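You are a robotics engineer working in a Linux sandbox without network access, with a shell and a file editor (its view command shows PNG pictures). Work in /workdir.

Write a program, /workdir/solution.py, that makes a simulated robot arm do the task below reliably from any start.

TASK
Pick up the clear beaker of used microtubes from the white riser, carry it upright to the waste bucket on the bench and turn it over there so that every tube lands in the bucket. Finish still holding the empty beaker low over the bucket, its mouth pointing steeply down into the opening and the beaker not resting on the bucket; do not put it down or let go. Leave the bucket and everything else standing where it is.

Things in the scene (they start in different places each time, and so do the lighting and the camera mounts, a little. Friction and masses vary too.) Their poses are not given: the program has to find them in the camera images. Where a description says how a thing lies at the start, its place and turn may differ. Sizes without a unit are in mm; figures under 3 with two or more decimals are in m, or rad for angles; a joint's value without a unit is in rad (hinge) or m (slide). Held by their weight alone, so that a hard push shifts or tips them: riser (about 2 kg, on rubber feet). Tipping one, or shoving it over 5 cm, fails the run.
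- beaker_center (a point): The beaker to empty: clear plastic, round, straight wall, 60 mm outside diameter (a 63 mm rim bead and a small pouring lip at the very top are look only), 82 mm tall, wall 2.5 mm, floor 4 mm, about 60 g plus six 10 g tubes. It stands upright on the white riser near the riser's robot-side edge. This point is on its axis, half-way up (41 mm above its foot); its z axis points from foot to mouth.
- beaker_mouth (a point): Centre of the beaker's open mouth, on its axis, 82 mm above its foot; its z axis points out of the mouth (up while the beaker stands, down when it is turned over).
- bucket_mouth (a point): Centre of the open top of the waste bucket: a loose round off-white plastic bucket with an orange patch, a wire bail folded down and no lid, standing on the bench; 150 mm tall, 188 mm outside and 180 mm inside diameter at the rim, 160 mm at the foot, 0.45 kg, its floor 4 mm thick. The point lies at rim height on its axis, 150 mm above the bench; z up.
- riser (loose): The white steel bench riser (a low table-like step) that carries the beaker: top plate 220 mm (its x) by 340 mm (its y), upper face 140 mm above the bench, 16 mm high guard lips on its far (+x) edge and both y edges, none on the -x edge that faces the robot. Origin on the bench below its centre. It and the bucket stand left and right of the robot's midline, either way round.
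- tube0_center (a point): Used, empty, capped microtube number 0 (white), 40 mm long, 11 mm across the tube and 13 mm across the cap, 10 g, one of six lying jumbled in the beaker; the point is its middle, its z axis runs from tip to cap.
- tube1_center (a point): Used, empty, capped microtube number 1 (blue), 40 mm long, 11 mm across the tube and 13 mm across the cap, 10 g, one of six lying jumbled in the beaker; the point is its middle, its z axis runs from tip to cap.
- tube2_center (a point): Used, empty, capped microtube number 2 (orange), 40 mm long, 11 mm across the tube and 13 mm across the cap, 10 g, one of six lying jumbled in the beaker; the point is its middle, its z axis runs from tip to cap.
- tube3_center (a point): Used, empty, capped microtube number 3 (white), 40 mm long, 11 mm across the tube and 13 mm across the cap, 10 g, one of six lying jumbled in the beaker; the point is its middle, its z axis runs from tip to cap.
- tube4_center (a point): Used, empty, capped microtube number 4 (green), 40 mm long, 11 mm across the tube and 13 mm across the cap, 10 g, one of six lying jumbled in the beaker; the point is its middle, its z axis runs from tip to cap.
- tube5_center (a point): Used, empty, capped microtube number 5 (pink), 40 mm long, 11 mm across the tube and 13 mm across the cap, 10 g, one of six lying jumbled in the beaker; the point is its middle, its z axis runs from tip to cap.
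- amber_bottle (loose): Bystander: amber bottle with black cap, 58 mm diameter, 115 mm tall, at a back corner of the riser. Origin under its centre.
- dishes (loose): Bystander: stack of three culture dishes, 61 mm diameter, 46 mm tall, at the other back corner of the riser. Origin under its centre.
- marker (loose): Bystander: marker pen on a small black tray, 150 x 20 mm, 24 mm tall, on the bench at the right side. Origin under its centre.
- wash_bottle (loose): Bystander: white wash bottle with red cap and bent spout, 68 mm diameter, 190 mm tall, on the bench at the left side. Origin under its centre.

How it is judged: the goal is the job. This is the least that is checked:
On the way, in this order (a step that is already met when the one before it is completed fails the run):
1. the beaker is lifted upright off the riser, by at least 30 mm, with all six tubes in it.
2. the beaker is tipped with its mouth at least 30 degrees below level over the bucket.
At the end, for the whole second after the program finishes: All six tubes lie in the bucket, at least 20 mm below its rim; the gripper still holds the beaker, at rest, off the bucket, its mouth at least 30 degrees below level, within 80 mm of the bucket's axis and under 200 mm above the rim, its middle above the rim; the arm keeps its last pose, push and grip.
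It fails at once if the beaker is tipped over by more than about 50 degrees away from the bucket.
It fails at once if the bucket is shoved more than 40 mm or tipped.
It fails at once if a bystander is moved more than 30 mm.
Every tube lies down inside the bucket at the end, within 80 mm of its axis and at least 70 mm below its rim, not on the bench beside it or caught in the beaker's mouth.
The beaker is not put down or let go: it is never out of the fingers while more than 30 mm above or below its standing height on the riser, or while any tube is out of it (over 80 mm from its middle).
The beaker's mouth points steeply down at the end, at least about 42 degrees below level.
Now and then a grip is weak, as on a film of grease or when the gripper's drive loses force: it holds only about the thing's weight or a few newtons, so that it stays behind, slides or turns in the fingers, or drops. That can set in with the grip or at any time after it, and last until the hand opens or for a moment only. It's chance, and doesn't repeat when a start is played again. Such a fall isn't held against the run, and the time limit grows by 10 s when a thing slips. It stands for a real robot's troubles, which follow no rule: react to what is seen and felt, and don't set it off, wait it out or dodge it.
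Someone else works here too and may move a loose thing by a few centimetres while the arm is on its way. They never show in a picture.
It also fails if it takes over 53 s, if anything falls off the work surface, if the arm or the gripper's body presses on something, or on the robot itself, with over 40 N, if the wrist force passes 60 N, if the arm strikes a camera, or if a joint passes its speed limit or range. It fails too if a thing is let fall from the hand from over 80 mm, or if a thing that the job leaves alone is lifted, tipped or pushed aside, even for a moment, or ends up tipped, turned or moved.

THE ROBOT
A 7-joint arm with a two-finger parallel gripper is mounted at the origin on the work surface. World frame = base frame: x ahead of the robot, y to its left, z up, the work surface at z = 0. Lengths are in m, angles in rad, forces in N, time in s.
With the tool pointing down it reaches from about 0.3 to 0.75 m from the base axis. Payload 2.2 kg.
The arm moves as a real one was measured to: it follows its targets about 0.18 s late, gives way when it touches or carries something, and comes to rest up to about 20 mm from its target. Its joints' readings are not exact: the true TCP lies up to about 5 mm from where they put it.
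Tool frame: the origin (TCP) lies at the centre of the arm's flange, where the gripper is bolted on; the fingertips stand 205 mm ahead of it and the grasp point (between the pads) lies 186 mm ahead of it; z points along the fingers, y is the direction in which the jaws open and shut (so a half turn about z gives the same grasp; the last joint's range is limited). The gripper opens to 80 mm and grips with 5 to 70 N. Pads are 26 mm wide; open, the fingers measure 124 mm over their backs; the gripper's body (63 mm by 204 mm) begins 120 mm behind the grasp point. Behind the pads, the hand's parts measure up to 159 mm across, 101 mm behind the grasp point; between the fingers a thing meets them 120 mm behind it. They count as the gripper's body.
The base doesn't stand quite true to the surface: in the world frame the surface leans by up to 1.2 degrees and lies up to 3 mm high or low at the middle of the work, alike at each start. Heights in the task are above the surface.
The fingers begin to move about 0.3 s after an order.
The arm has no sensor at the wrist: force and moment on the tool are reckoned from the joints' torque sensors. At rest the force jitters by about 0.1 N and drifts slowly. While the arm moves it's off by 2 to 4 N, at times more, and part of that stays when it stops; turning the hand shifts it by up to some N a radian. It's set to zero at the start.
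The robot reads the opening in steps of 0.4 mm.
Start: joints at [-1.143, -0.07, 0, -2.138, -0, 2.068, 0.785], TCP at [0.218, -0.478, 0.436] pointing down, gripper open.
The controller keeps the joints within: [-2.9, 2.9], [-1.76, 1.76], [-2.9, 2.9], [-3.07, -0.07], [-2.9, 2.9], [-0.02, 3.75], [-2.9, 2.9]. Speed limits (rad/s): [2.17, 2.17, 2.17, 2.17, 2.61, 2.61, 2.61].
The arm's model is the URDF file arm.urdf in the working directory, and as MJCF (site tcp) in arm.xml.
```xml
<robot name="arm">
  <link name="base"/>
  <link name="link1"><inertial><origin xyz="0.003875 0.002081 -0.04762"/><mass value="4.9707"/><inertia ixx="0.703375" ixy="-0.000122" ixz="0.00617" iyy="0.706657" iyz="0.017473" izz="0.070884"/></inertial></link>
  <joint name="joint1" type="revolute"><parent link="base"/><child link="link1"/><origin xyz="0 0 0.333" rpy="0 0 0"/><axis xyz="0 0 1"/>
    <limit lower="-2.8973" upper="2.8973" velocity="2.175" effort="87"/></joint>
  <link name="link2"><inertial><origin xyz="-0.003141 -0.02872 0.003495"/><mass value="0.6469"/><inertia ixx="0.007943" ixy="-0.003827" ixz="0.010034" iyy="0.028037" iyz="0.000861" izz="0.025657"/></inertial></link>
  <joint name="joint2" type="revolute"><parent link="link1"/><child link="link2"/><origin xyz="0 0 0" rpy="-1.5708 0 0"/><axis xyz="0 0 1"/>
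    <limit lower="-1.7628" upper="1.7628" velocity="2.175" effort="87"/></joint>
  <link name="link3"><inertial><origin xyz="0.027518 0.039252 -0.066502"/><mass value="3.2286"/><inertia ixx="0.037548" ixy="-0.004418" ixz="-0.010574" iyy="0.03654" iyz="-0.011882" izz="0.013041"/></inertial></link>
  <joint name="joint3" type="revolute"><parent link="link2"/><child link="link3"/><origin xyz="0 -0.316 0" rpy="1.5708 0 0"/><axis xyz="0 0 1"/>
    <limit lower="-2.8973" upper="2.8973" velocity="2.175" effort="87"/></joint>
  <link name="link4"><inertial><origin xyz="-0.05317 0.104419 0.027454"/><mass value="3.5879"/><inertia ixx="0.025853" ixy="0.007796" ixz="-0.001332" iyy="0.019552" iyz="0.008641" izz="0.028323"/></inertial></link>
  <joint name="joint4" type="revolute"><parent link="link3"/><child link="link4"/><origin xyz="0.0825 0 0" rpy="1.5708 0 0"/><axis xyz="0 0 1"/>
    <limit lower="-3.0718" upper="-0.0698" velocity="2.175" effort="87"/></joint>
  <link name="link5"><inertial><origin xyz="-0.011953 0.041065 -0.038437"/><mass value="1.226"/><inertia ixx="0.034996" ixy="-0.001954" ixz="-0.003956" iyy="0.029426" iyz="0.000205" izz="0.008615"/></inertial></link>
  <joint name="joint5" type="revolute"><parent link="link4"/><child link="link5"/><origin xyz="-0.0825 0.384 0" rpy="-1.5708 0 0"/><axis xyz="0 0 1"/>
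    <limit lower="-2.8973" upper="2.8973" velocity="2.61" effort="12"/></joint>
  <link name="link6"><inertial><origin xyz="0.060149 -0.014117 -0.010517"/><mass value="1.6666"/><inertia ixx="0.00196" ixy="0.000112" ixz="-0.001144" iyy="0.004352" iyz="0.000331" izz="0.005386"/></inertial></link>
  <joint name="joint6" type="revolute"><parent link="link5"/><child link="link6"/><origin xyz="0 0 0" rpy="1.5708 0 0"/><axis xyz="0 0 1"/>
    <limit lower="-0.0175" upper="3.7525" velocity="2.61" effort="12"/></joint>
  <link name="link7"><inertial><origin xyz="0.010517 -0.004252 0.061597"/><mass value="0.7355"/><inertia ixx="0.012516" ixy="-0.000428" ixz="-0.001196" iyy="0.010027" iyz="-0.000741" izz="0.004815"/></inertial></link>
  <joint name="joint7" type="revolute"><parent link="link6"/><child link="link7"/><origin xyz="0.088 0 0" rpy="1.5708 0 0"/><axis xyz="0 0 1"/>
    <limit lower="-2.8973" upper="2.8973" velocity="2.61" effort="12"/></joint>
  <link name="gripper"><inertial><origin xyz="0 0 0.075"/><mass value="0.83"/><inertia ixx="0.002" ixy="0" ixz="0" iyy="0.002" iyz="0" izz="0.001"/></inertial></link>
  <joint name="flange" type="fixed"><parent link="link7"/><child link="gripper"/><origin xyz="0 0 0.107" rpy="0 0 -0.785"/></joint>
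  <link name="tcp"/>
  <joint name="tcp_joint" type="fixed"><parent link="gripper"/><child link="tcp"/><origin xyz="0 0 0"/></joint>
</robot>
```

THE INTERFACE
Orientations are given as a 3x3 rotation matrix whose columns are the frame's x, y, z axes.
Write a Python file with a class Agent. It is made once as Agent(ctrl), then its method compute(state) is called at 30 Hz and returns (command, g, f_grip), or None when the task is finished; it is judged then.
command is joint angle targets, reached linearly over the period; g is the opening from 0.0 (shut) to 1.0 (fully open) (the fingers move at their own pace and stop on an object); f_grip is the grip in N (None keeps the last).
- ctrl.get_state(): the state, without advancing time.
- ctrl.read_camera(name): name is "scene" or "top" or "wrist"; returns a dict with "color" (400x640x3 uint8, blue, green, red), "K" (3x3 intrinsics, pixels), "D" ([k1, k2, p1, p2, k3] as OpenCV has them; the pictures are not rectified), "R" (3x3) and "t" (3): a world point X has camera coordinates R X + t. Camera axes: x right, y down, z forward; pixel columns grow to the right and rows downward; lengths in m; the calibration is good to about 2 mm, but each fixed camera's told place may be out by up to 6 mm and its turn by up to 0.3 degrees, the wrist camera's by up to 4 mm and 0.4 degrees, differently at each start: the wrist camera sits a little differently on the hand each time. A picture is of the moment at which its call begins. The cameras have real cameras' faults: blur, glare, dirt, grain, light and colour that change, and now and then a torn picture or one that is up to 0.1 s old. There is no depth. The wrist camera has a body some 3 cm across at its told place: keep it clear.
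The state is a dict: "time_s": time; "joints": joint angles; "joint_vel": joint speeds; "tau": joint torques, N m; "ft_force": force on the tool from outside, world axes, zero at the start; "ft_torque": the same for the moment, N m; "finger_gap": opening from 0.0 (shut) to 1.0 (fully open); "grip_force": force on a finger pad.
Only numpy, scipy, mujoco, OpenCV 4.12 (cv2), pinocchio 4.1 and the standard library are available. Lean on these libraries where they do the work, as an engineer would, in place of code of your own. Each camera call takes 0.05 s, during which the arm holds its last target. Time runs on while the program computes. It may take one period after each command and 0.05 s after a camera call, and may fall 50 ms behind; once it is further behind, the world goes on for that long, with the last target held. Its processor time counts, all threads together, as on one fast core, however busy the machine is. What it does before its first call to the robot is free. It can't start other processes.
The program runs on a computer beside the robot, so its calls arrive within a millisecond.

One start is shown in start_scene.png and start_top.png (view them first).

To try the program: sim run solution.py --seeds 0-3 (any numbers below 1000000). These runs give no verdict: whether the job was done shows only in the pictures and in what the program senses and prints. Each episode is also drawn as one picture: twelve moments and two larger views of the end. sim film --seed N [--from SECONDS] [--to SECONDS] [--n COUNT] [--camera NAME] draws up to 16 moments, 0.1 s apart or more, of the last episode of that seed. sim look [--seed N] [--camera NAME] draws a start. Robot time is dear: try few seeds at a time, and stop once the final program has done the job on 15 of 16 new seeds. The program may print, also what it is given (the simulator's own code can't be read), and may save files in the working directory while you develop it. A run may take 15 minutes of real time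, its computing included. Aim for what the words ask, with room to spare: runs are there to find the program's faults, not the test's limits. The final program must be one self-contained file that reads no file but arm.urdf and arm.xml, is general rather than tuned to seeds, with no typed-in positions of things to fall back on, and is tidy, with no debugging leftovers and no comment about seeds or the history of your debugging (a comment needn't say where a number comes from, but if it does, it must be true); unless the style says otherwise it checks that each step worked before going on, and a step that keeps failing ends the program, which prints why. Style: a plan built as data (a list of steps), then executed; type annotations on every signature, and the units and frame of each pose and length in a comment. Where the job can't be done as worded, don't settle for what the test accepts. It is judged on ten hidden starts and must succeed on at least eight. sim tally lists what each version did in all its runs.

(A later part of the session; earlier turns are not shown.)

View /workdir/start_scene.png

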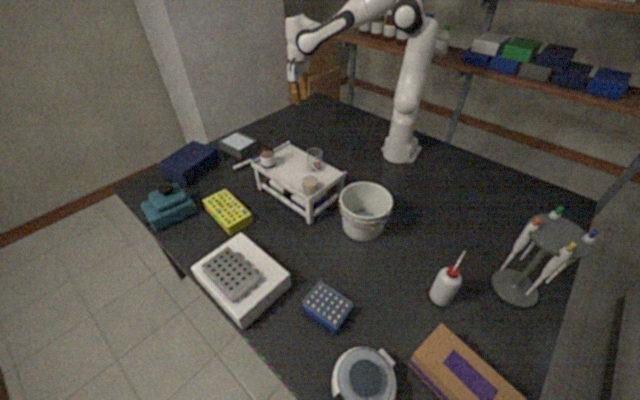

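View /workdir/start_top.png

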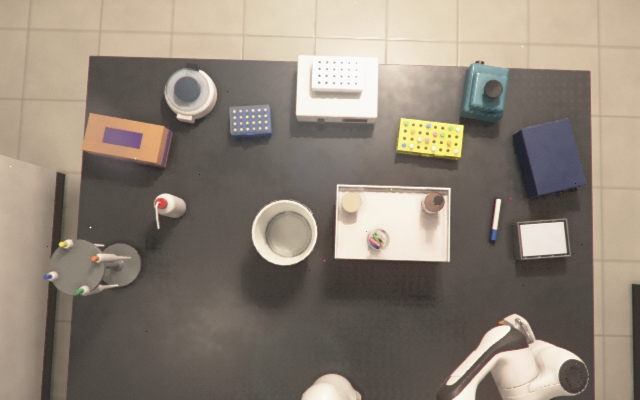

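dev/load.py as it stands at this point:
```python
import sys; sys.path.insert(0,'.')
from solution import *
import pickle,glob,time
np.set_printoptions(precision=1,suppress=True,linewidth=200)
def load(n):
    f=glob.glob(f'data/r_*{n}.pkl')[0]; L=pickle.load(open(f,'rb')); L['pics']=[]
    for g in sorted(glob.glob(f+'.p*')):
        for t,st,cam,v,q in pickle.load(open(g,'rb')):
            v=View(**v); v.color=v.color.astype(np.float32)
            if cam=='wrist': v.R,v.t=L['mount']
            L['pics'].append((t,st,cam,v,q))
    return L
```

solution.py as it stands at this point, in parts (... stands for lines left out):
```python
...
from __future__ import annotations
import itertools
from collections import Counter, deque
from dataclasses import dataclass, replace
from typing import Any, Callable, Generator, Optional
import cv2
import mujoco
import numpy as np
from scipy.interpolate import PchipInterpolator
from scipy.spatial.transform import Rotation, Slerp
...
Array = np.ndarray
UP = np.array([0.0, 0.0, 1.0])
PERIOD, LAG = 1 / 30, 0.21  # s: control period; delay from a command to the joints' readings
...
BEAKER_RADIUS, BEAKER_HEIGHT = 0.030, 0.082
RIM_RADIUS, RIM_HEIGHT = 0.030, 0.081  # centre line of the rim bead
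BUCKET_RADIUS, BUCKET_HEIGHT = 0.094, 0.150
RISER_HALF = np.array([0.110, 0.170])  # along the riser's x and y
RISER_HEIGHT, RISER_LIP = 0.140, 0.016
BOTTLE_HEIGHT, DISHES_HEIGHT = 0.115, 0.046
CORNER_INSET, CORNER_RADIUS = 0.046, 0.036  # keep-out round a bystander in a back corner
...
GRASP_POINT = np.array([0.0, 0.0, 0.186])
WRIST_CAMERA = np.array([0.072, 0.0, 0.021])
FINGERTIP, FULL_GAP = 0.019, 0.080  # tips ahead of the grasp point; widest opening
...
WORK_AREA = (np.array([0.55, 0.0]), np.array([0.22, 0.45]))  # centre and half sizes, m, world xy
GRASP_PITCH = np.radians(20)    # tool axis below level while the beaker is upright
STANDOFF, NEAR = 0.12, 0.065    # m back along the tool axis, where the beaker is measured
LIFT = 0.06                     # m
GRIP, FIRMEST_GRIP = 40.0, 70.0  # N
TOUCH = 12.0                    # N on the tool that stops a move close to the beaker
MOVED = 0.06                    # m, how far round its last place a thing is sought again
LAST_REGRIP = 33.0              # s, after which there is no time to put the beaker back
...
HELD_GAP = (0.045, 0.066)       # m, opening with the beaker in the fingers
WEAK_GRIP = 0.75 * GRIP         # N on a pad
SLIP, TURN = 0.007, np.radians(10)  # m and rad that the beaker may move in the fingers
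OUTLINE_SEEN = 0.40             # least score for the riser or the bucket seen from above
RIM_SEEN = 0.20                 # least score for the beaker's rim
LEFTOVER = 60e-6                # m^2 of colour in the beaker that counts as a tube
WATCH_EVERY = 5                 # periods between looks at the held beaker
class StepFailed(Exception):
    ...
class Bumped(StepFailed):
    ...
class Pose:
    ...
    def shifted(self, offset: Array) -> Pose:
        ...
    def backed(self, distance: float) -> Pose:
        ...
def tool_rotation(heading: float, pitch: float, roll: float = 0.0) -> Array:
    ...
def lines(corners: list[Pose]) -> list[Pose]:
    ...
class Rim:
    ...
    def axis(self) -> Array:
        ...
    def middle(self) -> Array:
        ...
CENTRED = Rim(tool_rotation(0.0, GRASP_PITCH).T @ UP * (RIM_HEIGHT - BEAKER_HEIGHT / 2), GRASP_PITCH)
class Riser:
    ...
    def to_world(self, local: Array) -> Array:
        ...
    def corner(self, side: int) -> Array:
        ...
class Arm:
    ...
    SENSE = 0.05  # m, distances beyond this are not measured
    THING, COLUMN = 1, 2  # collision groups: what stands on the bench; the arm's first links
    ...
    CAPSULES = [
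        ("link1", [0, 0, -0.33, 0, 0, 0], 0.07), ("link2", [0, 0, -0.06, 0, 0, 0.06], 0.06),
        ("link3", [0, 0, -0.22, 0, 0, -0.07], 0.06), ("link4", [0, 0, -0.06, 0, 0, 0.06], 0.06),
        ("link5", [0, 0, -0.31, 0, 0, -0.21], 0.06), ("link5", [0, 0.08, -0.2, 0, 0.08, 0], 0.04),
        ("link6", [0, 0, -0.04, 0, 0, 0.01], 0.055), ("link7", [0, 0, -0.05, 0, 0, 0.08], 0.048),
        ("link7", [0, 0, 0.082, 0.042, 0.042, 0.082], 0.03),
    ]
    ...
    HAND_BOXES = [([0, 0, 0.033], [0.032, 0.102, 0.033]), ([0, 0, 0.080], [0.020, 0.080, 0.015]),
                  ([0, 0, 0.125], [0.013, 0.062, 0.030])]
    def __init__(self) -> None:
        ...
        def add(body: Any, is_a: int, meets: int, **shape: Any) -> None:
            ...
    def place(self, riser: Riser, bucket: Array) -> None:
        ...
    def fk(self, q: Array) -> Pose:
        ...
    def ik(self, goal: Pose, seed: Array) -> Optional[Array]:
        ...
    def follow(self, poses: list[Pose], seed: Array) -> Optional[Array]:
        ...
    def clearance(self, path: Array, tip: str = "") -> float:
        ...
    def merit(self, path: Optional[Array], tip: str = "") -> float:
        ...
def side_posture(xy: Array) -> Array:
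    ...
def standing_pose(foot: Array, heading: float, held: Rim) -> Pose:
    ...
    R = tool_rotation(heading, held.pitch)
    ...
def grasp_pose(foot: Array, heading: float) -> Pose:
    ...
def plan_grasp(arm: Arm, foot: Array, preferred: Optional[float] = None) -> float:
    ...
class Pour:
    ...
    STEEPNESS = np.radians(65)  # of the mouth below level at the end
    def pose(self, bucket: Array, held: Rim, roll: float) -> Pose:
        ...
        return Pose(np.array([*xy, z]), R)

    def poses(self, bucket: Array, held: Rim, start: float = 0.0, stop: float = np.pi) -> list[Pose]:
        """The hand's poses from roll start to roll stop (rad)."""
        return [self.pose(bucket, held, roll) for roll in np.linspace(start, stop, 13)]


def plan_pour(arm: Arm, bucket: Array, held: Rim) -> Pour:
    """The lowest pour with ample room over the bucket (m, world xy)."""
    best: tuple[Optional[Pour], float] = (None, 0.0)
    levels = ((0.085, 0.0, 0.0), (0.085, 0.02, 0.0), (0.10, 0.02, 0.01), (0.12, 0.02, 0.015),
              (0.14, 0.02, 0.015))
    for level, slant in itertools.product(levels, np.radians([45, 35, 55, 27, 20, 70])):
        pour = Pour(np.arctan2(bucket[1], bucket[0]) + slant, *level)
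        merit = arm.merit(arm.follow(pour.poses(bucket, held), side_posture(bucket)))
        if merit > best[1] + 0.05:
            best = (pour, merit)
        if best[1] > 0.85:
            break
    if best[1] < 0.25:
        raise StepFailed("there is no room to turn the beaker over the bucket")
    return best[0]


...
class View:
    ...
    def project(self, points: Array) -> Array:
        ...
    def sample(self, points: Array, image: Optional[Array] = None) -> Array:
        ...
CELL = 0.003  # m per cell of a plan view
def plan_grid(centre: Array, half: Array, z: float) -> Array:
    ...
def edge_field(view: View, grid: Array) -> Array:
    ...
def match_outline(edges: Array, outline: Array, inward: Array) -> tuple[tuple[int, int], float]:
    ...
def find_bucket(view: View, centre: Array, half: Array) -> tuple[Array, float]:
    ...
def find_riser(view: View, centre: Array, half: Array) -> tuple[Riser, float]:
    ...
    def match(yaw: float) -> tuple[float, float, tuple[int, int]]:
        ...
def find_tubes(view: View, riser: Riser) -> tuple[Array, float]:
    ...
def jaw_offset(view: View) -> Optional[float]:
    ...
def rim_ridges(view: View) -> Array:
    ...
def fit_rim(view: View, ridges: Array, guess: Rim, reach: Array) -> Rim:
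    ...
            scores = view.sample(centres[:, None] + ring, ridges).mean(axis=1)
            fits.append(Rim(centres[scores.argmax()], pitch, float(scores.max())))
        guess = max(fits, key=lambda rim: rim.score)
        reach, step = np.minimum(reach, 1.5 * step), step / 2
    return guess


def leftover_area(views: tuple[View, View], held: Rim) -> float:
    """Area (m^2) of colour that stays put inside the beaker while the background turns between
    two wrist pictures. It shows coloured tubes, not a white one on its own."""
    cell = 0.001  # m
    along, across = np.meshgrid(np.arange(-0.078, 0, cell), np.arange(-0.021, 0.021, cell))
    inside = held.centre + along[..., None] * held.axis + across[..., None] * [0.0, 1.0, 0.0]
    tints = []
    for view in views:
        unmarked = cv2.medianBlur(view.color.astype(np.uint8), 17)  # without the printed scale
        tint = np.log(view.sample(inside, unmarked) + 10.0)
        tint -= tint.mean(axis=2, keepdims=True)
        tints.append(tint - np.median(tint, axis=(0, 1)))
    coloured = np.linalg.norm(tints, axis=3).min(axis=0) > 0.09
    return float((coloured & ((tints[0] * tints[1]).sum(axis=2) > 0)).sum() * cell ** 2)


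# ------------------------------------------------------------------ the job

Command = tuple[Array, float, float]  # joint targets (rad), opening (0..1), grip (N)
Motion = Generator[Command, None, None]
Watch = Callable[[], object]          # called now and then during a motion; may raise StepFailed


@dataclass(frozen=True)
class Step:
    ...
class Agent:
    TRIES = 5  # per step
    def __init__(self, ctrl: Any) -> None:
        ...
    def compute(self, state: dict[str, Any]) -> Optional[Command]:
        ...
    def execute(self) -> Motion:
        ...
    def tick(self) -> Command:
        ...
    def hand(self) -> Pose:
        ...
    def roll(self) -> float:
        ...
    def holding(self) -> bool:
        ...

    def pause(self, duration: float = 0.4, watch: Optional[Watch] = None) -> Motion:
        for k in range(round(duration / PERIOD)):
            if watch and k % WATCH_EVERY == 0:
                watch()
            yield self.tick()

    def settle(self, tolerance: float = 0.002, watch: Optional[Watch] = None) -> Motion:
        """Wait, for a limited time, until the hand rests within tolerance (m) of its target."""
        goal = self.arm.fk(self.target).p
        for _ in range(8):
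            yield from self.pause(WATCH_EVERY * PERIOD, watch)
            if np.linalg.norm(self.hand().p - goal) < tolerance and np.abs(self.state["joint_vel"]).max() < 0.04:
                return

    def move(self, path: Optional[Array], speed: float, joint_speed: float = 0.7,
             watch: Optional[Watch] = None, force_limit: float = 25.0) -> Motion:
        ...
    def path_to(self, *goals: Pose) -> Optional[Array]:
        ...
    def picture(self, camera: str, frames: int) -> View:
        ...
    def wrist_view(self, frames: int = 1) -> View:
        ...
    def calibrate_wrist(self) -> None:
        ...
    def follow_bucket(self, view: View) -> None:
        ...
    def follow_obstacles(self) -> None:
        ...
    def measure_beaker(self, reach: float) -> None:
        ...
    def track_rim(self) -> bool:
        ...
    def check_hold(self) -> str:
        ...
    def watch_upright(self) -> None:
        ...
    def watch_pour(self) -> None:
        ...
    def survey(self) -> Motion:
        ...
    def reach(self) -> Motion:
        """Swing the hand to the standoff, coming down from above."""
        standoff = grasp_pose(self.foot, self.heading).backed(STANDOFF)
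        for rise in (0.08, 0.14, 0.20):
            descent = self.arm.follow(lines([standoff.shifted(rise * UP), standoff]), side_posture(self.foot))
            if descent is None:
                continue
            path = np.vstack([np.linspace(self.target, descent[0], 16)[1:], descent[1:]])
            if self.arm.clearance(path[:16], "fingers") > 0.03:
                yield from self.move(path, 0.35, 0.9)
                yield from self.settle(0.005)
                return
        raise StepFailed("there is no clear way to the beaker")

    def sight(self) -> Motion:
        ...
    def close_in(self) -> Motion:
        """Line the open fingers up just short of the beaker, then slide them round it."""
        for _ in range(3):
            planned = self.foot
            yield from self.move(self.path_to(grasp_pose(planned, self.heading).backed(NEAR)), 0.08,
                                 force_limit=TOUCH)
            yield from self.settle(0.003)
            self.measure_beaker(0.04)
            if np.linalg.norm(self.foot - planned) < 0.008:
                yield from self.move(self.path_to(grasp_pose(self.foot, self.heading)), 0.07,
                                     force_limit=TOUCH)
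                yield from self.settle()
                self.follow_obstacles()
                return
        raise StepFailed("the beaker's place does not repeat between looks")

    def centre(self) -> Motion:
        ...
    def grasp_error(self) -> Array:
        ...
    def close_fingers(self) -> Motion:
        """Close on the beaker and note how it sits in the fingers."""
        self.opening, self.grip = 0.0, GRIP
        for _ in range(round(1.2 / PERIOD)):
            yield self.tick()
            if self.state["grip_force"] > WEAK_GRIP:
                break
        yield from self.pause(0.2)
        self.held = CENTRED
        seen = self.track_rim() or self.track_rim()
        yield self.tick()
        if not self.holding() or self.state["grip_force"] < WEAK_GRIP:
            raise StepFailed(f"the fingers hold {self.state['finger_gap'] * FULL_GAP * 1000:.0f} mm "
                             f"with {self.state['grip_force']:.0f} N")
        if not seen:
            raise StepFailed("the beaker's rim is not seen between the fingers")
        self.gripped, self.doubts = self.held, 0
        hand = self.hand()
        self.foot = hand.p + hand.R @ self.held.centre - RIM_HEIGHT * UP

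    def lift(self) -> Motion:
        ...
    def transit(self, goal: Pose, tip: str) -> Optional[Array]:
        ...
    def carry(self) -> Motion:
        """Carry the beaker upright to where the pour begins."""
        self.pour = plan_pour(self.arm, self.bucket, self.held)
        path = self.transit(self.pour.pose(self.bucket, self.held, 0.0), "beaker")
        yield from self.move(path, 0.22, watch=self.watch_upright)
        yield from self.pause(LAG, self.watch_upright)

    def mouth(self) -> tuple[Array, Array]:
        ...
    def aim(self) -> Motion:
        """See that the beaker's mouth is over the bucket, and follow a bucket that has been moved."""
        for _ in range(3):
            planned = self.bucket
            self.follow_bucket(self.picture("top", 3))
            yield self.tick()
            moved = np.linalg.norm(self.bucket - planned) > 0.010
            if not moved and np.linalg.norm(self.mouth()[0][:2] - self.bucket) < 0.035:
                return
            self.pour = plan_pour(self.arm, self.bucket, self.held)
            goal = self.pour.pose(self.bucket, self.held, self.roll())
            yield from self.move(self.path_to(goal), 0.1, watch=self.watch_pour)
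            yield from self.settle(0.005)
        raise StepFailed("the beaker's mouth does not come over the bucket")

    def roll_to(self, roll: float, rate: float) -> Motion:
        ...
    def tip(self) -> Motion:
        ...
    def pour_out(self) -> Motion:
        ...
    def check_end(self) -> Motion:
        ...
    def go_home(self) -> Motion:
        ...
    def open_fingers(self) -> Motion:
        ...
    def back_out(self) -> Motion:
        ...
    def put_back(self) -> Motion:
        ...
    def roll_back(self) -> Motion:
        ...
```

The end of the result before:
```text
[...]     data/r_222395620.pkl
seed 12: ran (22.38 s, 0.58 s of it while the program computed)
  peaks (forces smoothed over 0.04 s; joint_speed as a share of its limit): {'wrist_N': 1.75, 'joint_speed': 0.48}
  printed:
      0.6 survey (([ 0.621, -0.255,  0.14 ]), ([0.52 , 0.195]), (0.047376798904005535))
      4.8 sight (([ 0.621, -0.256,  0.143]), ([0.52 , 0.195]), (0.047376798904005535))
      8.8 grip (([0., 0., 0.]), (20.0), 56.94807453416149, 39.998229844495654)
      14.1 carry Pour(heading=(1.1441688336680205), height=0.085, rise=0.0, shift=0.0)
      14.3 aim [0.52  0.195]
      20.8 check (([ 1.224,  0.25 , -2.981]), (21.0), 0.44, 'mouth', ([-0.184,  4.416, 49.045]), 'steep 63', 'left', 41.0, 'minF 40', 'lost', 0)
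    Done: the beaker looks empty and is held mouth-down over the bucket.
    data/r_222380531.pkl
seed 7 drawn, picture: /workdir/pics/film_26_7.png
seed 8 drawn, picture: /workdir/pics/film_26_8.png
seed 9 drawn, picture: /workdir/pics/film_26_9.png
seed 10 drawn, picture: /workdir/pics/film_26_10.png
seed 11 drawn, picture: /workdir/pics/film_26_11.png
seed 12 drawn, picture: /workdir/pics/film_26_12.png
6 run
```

```bash
cd /workdir; cat > dev/t9.py <<'E'
from load import *
rows=[]
for n in sys.argv[1:]:
    L=load(n); t1=[t for t,e in L['ev'] if e=='check'][0]+1; W=[p for p in L['pics'] if p[2]=='wrist' and p[1] in('pour','check') and p[0]<t1]
    held=Rim(*L['trk'][-1][3:5]); q7=np.array([p[4][6] for p in W]); roll=np.degrees(q7-q7[-1])+180
    P=[W[np.abs(roll-r).argmin()][3] for r in (135,150,165)]+[W[-1][3]]
    print(n,[round(1e6*leftover_area((p,P[-1]),held)) for p in P])
    rows.append(np.hstack([(p.color[100:400,170:470]*140/np.percentile(p.color,60)).clip(0,255).astype(np.uint8) for p in P]))
cv2.imwrite('pics/W.png',np.vstack(rows))
E
python dev/t9.py 2376068 2369808 2320772 2395620 2380531
```

View /workdir/pics/W.png

```text
2376068 [134, 146, 155, 159]
2369808 [56, 78, 144, 229]
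2320772 [0, 46, 0, 46]
2395620 [247, 53, 485, 981]
2380531 [0, 41, 32, 55]
```

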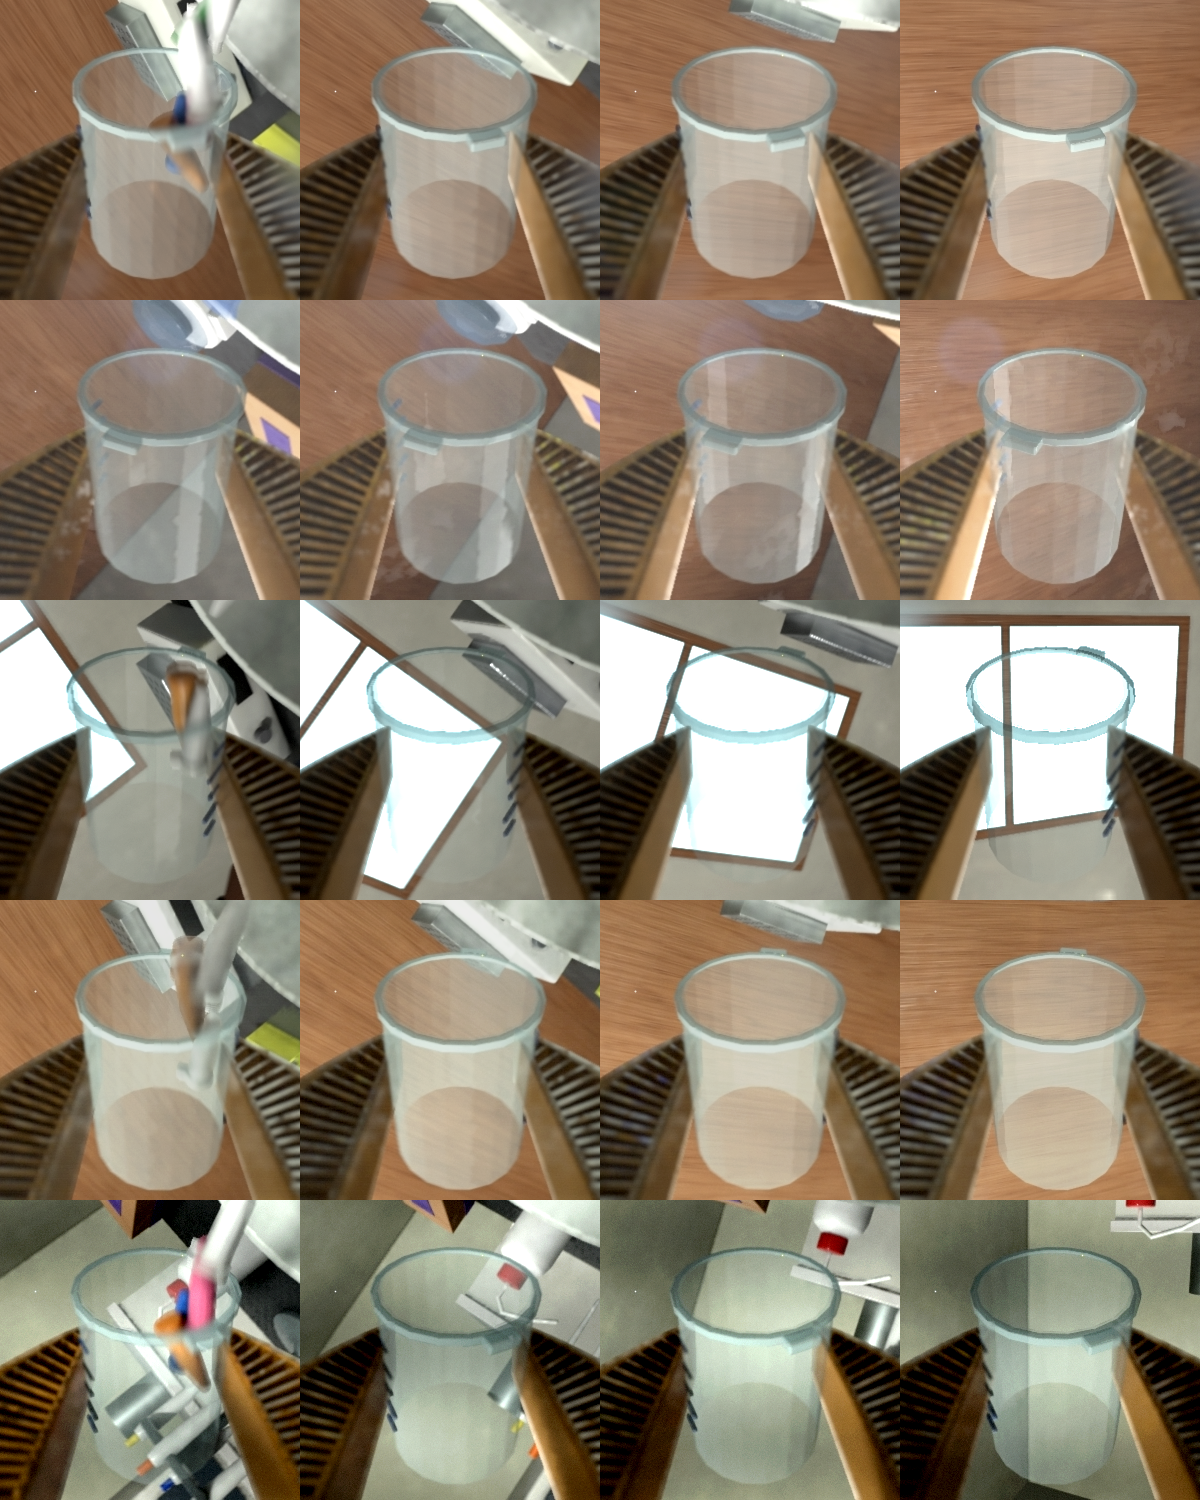

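```bash
cd /workdir; python - <<'E'
s=open('solution.py').read()
def rep(a,b):
    global s
    assert s.count(a)>=1,a
    s=s.replace(a,b)
def between(a,b,new):
    global s
    i=s.index(a); j=s.index(b,i) if b else len(s); s=s[:i]+new+s[j:]
between("def leftover_area","# ------------------------------------------------------------------ the job",'''def leftover_area(views: tuple[View, View], held: Rim) -> float:
    """Area (m^2) of colour that stays put inside the beaker while the background turns between
    two wrist pictures. It shows coloured tubes, not a white one on its own."""
    cell = 0.001  # m
    along, across = np.meshgrid(np.arange(-0.078, -0.028, cell), np.arange(-0.021, 0.021, cell))
    below_rim = held.centre + along[..., None] * held.axis + across[..., None] * [0.0, 1.0, 0.0]
    tints, coloured = [], []
    for view in views:
        unmarked = cv2.medianBlur(view.color.astype(np.uint8), 17)  # without the printed scale
        tint = np.log(view.sample(below_rim, unmarked) + 10.0)
        tint -= tint.mean(axis=2, keepdims=True)
        background = np.median(tint, axis=(0, 1))  # the wall pales it unevenly, so allow for it
        tints.append(tint - background)
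        coloured.append(np.linalg.norm(tints[-1], axis=2) > 0.07 + 0.3 * np.linalg.norm(background))
    alike = (tints[0] * tints[1]).sum(axis=2) > 0
    return float((coloured[0] & coloured[1] & alike).sum() * cell ** 2)


''')
rep('''        yield from self.pause(0.2)
        self.held = CENTRED
        seen = self.track_rim() or self.track_rim()
''','''        yield from self.pause(0.15)
        view = self.wrist_view(3)
        self.held = fit_rim(view, rim_ridges(view), CENTRED, np.array([0.009, 0.004, 0.008, 0.07]))
''')
rep("        if not seen:\n","        if self.held.score < RIM_SEEN:\n")
open('solution.py','w').write(s)
E
cat > dev/t10.py <<'E'
from load import *
arm=Arm()
for f in sorted(glob.glob('data/r_*.pkl')):
    n=f[7:-4]; L=load(n); ck=[t for t,e in L['ev'] if e=='check']
    if not ck: continue
    W=[p for p in L['pics'] if p[2]=='wrist' and p[1] in('tip','pour','check') and p[0]<ck[0]+1]
    held=Rim(*L['trk'][-1][3:5]); q7=np.array([p[4][6] for p in W]); roll=np.degrees(q7-q7[-1])+180
    print(n,[round(1e6*leftover_area([W[np.abs(roll-r).argmin()][3] for r in ab],held)) for ab in((10,40),(40,70),(70,100),(145,180),(160,180))])
L=load('2395620'); print([(round(t,1),e) for t,e in L['ev']])
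for t,st,cam,v,q in L['pics']:
    if cam=='wrist' and st in('sight','close in','centre'):
        h=arm.fk(q); up=h.R.T@UP
        r=fit_rim(v,rim_ridges(v),Rim(h.R.T@(np.array([.53,.292,.135])+RIM_HEIGHT*UP-h.p),np.arctan2(-up[2],up[0])),np.array([.015,.04,.04,0]))
        print(round(t,1),st,1000*h.p,1000*(h.p+h.R@r.centre),round(r.score,2))
E
python dev/t10.py
```

```text
222029888 [916, 1114, 563, 0, 0]
222038319 [382, 310, 405, 0, 0]
222047467 [274, 128, 32, 0, 0]
222052508 [694, 217, 499, 0, 0]
222313427 [949, 897, 43, 0, 0]
222320772 [666, 777, 798, 41, 21]
222369808 [1063, 630, 570, 0, 0]
222376068 [905, 870, 103, 2, 0]
222380531 [949, 997, 255, 0, 0]
222395620 [693, 4, 37, 0, 0]
[(0.0, 'survey'), (0.7, 'reach'), (4.9, 'sight'), (5.4, 'close in'), (10.6, 'centre'), (10.6, 'grip'), (11.9, 'lift'), (14.3, 'centre'), (14.3, 'grip'), (15.3, 'lift'), (17.1, 'carry'), (22.0, 'aim'), (22.2, 'tip'), (24.3, 'aim again'), (24.5, 'pour'), (28.4, 'check')]
4.9 sight [445.4 207.6 222.4] [530.8 290.6 211.5] 0.35
7.9 close in [494.2 246.7 192.8] [529.7 290.9 213.4] 0.47
10.6 centre [531.6 290.8 172.4] [528.2 289.6 213.8] 0.45
14.3 centre [531.  291.  175.4] [526.6 289.  214.9] 0.44
```

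```bash
cd /workdir; cat > dev/t11.py <<'E'
from load import *
arm=Arm(); L=load('2395620')
for s,q in L['log'][::3]:
    if 5.3<s['time_s']<12.5: print('%.1f'%s['time_s'],1000*(arm.fk(s['joints']).p-arm.fk(q).p),1000*(s['joints']-q),'%.3f'%np.abs(s['joint_vel']).max(),'%.0f %.0f'%(s['finger_gap']*80,s['grip_force']))
E
python dev/t11.py
```

```text
5.4 [-0.2 -0.6  1.2] [ 0.4 -4.6 -2.3 -2.  -1.4 -0.1 -3.3] 0.001 80 0
5.5 [-2.  -2.2  2.4] [ -3.3 -15.9  -2.3  -8.9  -9.7   0.3   3.8] 0.009 80 0
5.6 [-5.1 -4.9  4.4] [ -9.5 -34.7  -1.9 -20.6 -21.9   1.2  16.1] 0.048 80 0
5.7 [-8.5 -8.   7. ] [-17.9 -56.1   0.2 -34.1 -34.3   2.1  31.8] 0.091 80 0
5.8 [-11.3 -10.8   9.6] [-26.7 -74.5   3.3 -46.1 -44.1   1.9  43. ] 0.174 80 0
5.9 [-13.3 -12.4  11.4] [-30.  -85.5   4.2 -54.2 -48.1   2.   45.3] 0.274 80 0
6.0 [-14.5 -12.1  11.4] [-28.1 -86.7   4.1 -56.8 -47.1   2.7  42.4] 0.359 80 0
6.1 [-14.4 -10.5   9.9] [-23.9 -78.4   4.2 -53.6 -43.3   3.1  37.3] 0.406 80 0
6.2 [-12.8  -8.6   7.3] [-20.  -63.1   4.1 -45.6 -37.8   2.4  30.7] 0.406 80 0
6.3 [-9.9 -6.7  4.3] [-16.8 -44.    4.1 -34.  -30.7   1.1  23.1] 0.359 80 0
6.4 [-6.3 -4.6  1.3] [-13.5 -23.9   4.2 -20.6 -22.1   0.   15.1] 0.283 80 0
6.5 [-2.5 -2.1 -1.4] [ -9.2  -4.4   4.1  -6.5 -12.5  -0.5   7.4] 0.188 80 0
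6.6 [ 0.4  0.2 -3.1] [-5.   9.6  4.1  4.6 -4.9 -0.5  1.9] 0.091 80 0
6.7 [ 1.7  1.3 -3.2] [-2.9 14.3  4.2  9.2 -1.6 -0.5  0.1] 0.016 80 0
6.8 [ 2.   1.5 -2.9] [-2.6 14.3  4.1  9.6 -0.4 -0.5 -0.4] 0.009 80 0
6.9 [ 2.   1.4 -2.9] [-2.6 14.3  4.1  9.6  0.1 -0.5 -0.8] 0.002 80 0
7.0 [ 2.   1.5 -2.9] [-2.6 14.3  4.2  9.7  0.2 -0.5 -0.9] 0.001 80 0
7.1 [ 2.   1.4 -2.9] [-2.6 14.4  4.2  9.6  0.2 -0.5 -0.9] 0.002 80 0
7.2 [ 2.1  1.4 -2.9] [-2.6 14.3  4.1  9.6  0.3 -0.4 -0.9] 0.002 80 0
7.3 [ 2.2  1.2 -2.9] [-2.6 14.3  3.7  9.6  0.3 -0.4 -1. ] 0.005 80 0
7.4 [ 2.3  0.9 -2.9] [-2.6 14.3  3.   9.6  0.2 -0.5 -1.3] 0.008 80 0
7.5 [ 2.4  0.6 -2.9] [-2.4 14.3  2.2  9.6  0.3 -0.5 -1.4] 0.006 80 0
7.6 [ 2.5  0.6 -2.6] [-1.8 13.8  1.6  9.6  0.2 -0.4 -1.5] 0.010 80 0
7.7 [ 2.6  0.8 -1.9] [-1.1 12.5  1.2  9.6  0.3 -0.5 -1.5] 0.017 80 0
7.8 [ 2.8  1.  -0.9] [-0.7 10.8  1.   9.6  0.2 -0.5 -1.5] 0.018 80 0
8.1 [2.8 0.6 0.5] [-1.1  6.5  0.5  8.  -0.7 -0.6 -0.9] 0.006 80 0
8.2 [ 1.2 -1.1  1.2] [-4.4 -1.   0.4  1.5 -5.5 -1.   1.9] 0.007 80 0
8.3 [-1.6 -3.9  2.3] [ -9.6 -13.6   0.3  -9.7 -12.8  -1.8   6.8] 0.029 80 0
8.4 [-5.3 -7.   4.4] [-14.6 -30.9   0.2 -24.6 -19.6  -3.   12.6] 0.063 80 0
8.5 [-10.   -9.9   6.9] [-18.6 -51.6   0.1 -42.7 -24.9  -4.5  16.5] 0.097 80 0
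8.6 [-15.2 -12.5  10. ] [-21.2 -74.    0.1 -62.6 -27.9  -6.3  18.2] 0.125 80 0
8.7 [-18.6 -14.   13. ] [-22.2 -90.2   0.  -76.5 -28.5  -8.3  18.3] 0.138 80 0
8.8 [-18.6 -13.9  15.3] [-21.8 -94.2  -0.1 -78.7 -27.8 -10.4  17. ] 0.232 80 0
8.9 [-16.6 -12.6  15.7] [-20.1 -87.3  -0.4 -72.4 -25.7 -12.4  14.4] 0.295 80 0
9.0 [-13.5 -10.5  14.3] [-17.4 -72.8  -0.7 -61.  -22.1 -14.2  10.7] 0.312 80 0
9.1 [-9.8 -7.7 11.4] [-13.7 -53.7  -1.  -46.3 -17.1 -15.6   6.4] 0.296 80 0
9.2 [-5.7 -4.5  7.7] [ -9.3 -32.4  -1.2 -29.1 -11.6 -15.    2.8] 0.256 80 0
9.3 [-2.1 -1.6  3. ] [ -4.3 -10.9  -1.2 -11.4  -6.1 -10.5   0.4] 0.195 80 0
9.4 [ 0.1  0.3 -0.8] [-0.7  4.  -1.2  0.4 -2.5 -6.7 -1. ] 0.104 80 0
9.5 [ 1.1  1.  -2.1] [ 0.5  9.7 -1.1  5.3 -1.  -4.8 -1.6] 0.019 80 0
9.6 [ 1.6  0.8 -2. ] [ 0.6  9.8 -1.3  6.3 -0.5 -3.6 -1.5] 0.009 80 0
9.7 [ 1.7  0.7 -2. ] [ 0.6  9.8 -1.4  6.5 -0.3 -3.  -1.6] 0.006 80 0
9.8 [ 1.7  0.6 -2.1] [ 0.6  9.8 -1.4  6.5 -0.3 -2.5 -1.6] 0.003 80 0
9.9 [ 1.7  0.5 -2.2] [ 0.6  9.8 -1.4  6.5 -0.2 -2.2 -1.6] 0.004 80 0
10.0 [ 1.7  0.5 -2.2] [ 0.6  9.8 -1.4  6.5 -0.1 -1.9 -1.6] 0.002 80 0
10.1 [ 1.7  0.4 -2.3] [ 0.6  9.8 -1.4  6.6 -0.1 -1.7 -1.6] 0.001 80 0
10.2 [ 1.7  0.4 -2.3] [ 0.5  9.8 -1.4  6.6 -0.1 -1.6 -1.5] 0.002 80 0
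10.3 [ 1.7  0.4 -2.3] [ 0.6  9.8 -1.4  6.5 -0.  -1.5 -1.6] 0.002 80 0
10.4 [ 1.7  0.3 -2.3] [ 0.5  9.8 -1.4  6.5  0.  -1.3 -1.6] 0.004 80 0
10.5 [ 1.8  0.3 -1.9] [ 0.6  9.  -1.4  6.5  0.  -0.9 -1.6] 0.011 80 0
10.6 [ 1.9  0.2 -1.4] [ 0.6  7.6 -1.4  6.5  0.  -0.  -1.5] 0.017 80 0
11.1 [2.2 0.3 0. ] [ 1.1  4.7 -1.4  6.5  0.1  1.8 -1.5] 0.001 80 0
11.2 [ 2.2  0.3 -0. ] [ 1.1  4.7 -1.4  6.6  0.1  1.8 -1.5] 0.001 80 0
11.3 [ 2.2  0.2 -0.1] [ 1.1  4.8 -1.4  6.5  0.1  1.8 -1.5] 0.001 80 0
11.4 [ 2.2  0.3 -0. ] [ 1.2  4.7 -1.4  6.5  0.1  1.8 -1.5] 0.002 77 0
11.5 [ 2.2  0.2 -0.1] [ 1.1  4.8 -1.4  6.5  0.1  1.9 -1.6] 0.002 68 0
11.6 [ 2.1  0.3 -0.1] [ 1.4  4.7 -1.4  6.4  0.3  2.  -1.5] 0.005 58 20
11.7 [ 2.1  0.3 -0. ] [ 1.5  4.7 -1.4  6.5  0.5  2.1 -1.6] 0.001 57 40
11.8 [ 2.1  0.3 -0. ] [ 1.4  4.6 -1.3  6.4  0.6  2.  -1.6] 0.002 57 40
12.0 [ 1.7  0.2 -0.6] [ 1.2  5.  -1.4  5.2  1.4  0.9 -2.6] 0.009 56 31
12.1 [ 1.4  0.  -3.4] [ 0.1 11.7 -1.4  4.7  4.6 -4.8 -8.5] 0.009 57 25
12.2 [ 0.9 -0.2 -8. ] [ -1.6  22.4  -1.4   3.6  10.5 -13.6 -19. ] 0.029 57 25
12.3 [  0.5  -0.6 -11.5] [ -2.5  29.9  -1.4   2.7  15.8 -18.6 -28.4] 0.055 57 25
```

```bash
cd /workdir; python - <<'E'
s=open('solution.py').read()
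def rep(a,b):
    global s
    assert s.count(a)>=1,a
    s=s.replace(a,b)
rep("tolerance: float = 0.002","tolerance: float = 0.0035")
rep("self.settle(0.003)","self.settle(0.005)")
rep('''def plan_pour(arm: Arm, bucket: Array, held: Rim) -> Pour:
    """The lowest pour with ample room over the bucket (m, world xy)."""''','''def plan_pour(arm: Arm, bucket: Array, held: Rim, preferred: Optional[Pour] = None) -> Pour:
    """The preferred or else the lowest pour with ample room over the bucket (m, world xy)."""''')
rep('''    for level, slant in itertools.product(levels, np.radians([45, 35, 55, 27, 20, 70])):
        pour = Pour(np.arctan2(bucket[1], bucket[0]) + slant, *level)
''','''    headings = np.arctan2(bucket[1], bucket[0]) + np.radians([45, 35, 55, 27, 20, 70])
    pours = [Pour(heading, *level) for level in levels for heading in headings]
    for pour in [preferred, *pours] if preferred else pours:
''')
rep('''            self.pour = plan_pour(self.arm, self.bucket, self.held)
            goal''','''            self.pour = plan_pour(self.arm, self.bucket, self.held, self.pour)
            goal''')
open('solution.py','w').write(s)
E
cat > dev/mc.py <<'E'
from load import *
np.set_printoptions(precision=3)
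rng=np.random.default_rng(0)
class C:
    def get_state(s): return dict(joints=np.array([-1.143,-.07,0,-2.138,0,2.068,.785]),time_s=0,ft_force=np.zeros(3))
a=Agent(C()); res=[]
while len(res)<400:
    s=rng.choice([-1,1]); r=Riser(np.array([rng.uniform(.46,.73),s*rng.uniform(.05,.33)]),rng.uniform(-.3,.3),rng.choice([-1,1]))
    b=np.array([rng.uniform(.46,.69),-s*rng.uniform(.08,.33)])
    c,n=np.cos(r.yaw),np.sin(r.yaw); l=np.array([[c,n],[-n,c]])@(b-r.xy)
    if np.linalg.norm(np.maximum(np.abs(l)-RISER_HALF,0))<.105: continue
    a.riser,a.bucket=r,b; a.foot=np.r_[r.to_world(np.array([rng.uniform(-.07,-.015),rng.uniform(-.08,.08)])),.14]; a.arm.place(r,b); a.target=a.home.copy()
    try:
        st='grasp';a.heading=plan_grasp(a.arm,a.foot); g=grasp_pose(a.foot,a.heading)
        P=a.arm.follow([g.backed(d) for d in np.linspace(STANDOFF,0,6)],side_posture(a.foot)); c1=a.arm.clearance(P)
        st='reach'; got=[]
        a.move=lambda p,*k: got.append(p) or iter(()); a.settle=lambda *k: iter(()); list(a.reach()); c0=a.arm.clearance(got[0],'fingers')
        a.target=P[-1]; st='lift'; Lf=a.path_to(g.shifted(LIFT*UP)); c2=a.arm.clearance(Lf); a.target=Lf[-1]
        st='pour'; p=plan_pour(a.arm,b,CENTRED); T=a.transit(p.pose(b,CENTRED,0),'beaker'); c3=a.arm.clearance(T,'beaker')
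        c4=a.arm.clearance(a.arm.follow(p.poses(b,CENTRED),T[-1]))
        res.append([c0,c1,c2,c3,c4,p.height,max(a.arm.fk(q).p[2] for q in T)])
        if min(res[-1][:5])<.02: print('low',np.array(res[-1]),a.foot,b,r)
    except (StepFailed,TypeError) as e: print('FAIL',st,e,a.foot,b,r); res.append([np.nan]*7)
print(np.nanpercentile(res,[0,2,10,50,90,100],axis=0))
E
python dev/mc.py | sed 's/np.float64//g;s/np.int64//g;s/array//g'
```

```text
FAIL grasp there is no room for the hand round the beaker [0.464 0.3   0.14 ] [ 0.539 -0.188] Riser(xy=([0.478, 0.286]), yaw=-0.25998599473973916, bottle_side=(1))
low [0.05  0.039 0.05  0.045 0.019 0.14  0.34 ] [ 0.468 -0.175  0.14 ] [0.681 0.098] Riser(xy=([ 0.513, -0.212]), yaw=0.06134350582777548, bottle_side=(1))
low [0.033 0.014 0.016 0.031 0.036 0.085 0.331] [0.464 0.319 0.14 ] [ 0.656 -0.286] Riser(xy=([0.512, 0.315]), yaw=-0.20245816514800907, bottle_side=(-1))
low [0.049 0.013 0.014 0.028 0.036 0.085 0.331] [0.431 0.205 0.14 ] [ 0.646 -0.086] Riser(xy=([0.481, 0.2  ]), yaw=-0.2005613088286367, bottle_side=(-1))
low [0.043 0.017 0.017 0.018 0.036 0.085 0.331] [0.499 0.227 0.14 ] [ 0.662 -0.23 ] Riser(xy=([0.527, 0.276]), yaw=-0.029371521320344818, bottle_side=(-1))
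low [0.043 0.016 0.019 0.043 0.036 0.085 0.271] [0.504 0.241 0.14 ] [ 0.52  -0.242] Riser(xy=([0.547, 0.306]), yaw=-0.20799613554475171, bottle_side=(1))
low [0.043 0.019 0.02  0.045 0.036 0.085 0.271] [0.419 0.158 0.14 ] [ 0.508 -0.192] Riser(xy=([0.475, 0.204]), yaw=-0.2833571439846777, bottle_side=(1))
low [0.05  0.038 0.049 0.018 0.033 0.085 0.271] [ 0.672 -0.219  0.14 ] [0.667 0.143] Riser(xy=([ 0.679, -0.144]), yaw=0.09995382825697113, bottle_side=(-1))
low [0.043 0.017 0.017 0.022 0.036 0.085 0.331] [0.595 0.252 0.14 ] [ 0.635 -0.137] Riser(xy=([0.637, 0.321]), yaw=-0.2614942257076532, bottle_side=(-1))
low [0.05  0.038 0.049 0.019 0.036 0.085 0.241] [0.709 0.029 0.14 ] [ 0.495 -0.154] Riser(xy=([0.707, 0.103]), yaw=0.23696166530161727, bottle_side=(-1))
low [0.05  0.039 0.05  0.045 0.016 0.14  0.34 ] [ 0.475 -0.108  0.14 ] [0.563 0.22 ] Riser(xy=([ 0.502, -0.098]), yaw=0.20618036942510848, bottle_side=(1))
low [0.033 0.015 0.015 0.019 0.036 0.085 0.331] [0.493 0.192 0.14 ] [ 0.6   -0.212] Riser(xy=([0.505, 0.141]), yaw=-0.10173213800472497, bottle_side=(-1))
low [0.047 0.019 0.026 0.045 0.036 0.085 0.271] [0.436 0.272 0.14 ] [ 0.666 -0.158] Riser(xy=([0.471, 0.292]), yaw=-0.07109329958066085, bottle_side=(1))
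FAIL grasp there is no room for the hand round the beaker [0.468 0.146 0.14 ] [ 0.534 -0.228] Riser(xy=([0.501, 0.183]), yaw=-0.250498340545409, bottle_side=(-1))
FAIL grasp there is no room for the hand round the beaker [0.453 0.231 0.14 ] [ 0.64 -0.21] Riser(xy=([0.492, 0.238]), yaw=-0.22963027318376936, bottle_side=(1))
low [0.042 0.019 0.019 0.025 0.036 0.085 0.331] [0.468 0.308 0.14 ] [ 0.601 -0.211] Riser(xy=([0.499, 0.239]), yaw=-0.1569782293028479, bottle_side=(-1))
low [0.05  0.039 0.05  0.028 0.019 0.14  0.34 ] [ 0.435 -0.097  0.14 ] [0.593 0.17 ] Riser(xy=([ 0.482, -0.164]), yaw=0.2495003401540376, bottle_side=(1))
FAIL grasp there is no room for the hand round the beaker [0.473 0.216 0.14 ] [ 0.526 -0.272] Riser(xy=([0.487, 0.209]), yaw=-0.12646758918689285, bottle_side=(-1))
low [0.048 0.02  0.021 0.036 0.036 0.085 0.331] [0.498 0.248 0.14 ] [ 0.683 -0.191] Riser(xy=([0.537, 0.241]), yaw=-0.14688756797760286, bottle_side=(-1))
low [0.05  0.039 0.05  0.016 0.036 0.085 0.331] [ 0.536 -0.219  0.14 ] [0.506 0.083] Riser(xy=([ 0.566, -0.293]), yaw=0.18088813213337224, bottle_side=(1))
low [0.047 0.016 0.024 0.045 0.036 0.085 0.331] [0.432 0.179 0.14 ] [ 0.489 -0.223] Riser(xy=([0.466, 0.194]), yaw=-0.2272685143560545, bottle_side=(1))
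[[0.033 0.013 0.014 0.016 0.016 0.085 0.241]
 [0.036 0.019 0.021 0.026 0.03  0.085 0.241]
 [0.043 0.032 0.035 0.033 0.036 0.085 0.241]
 [0.05  0.039 0.049 0.044 0.036 0.085 0.27 ]
 [0.05  0.039 0.05  0.045 0.036 0.085 0.331]
 [0.05  0.039 0.05  0.05  0.045 0.14  0.35 ]]
```

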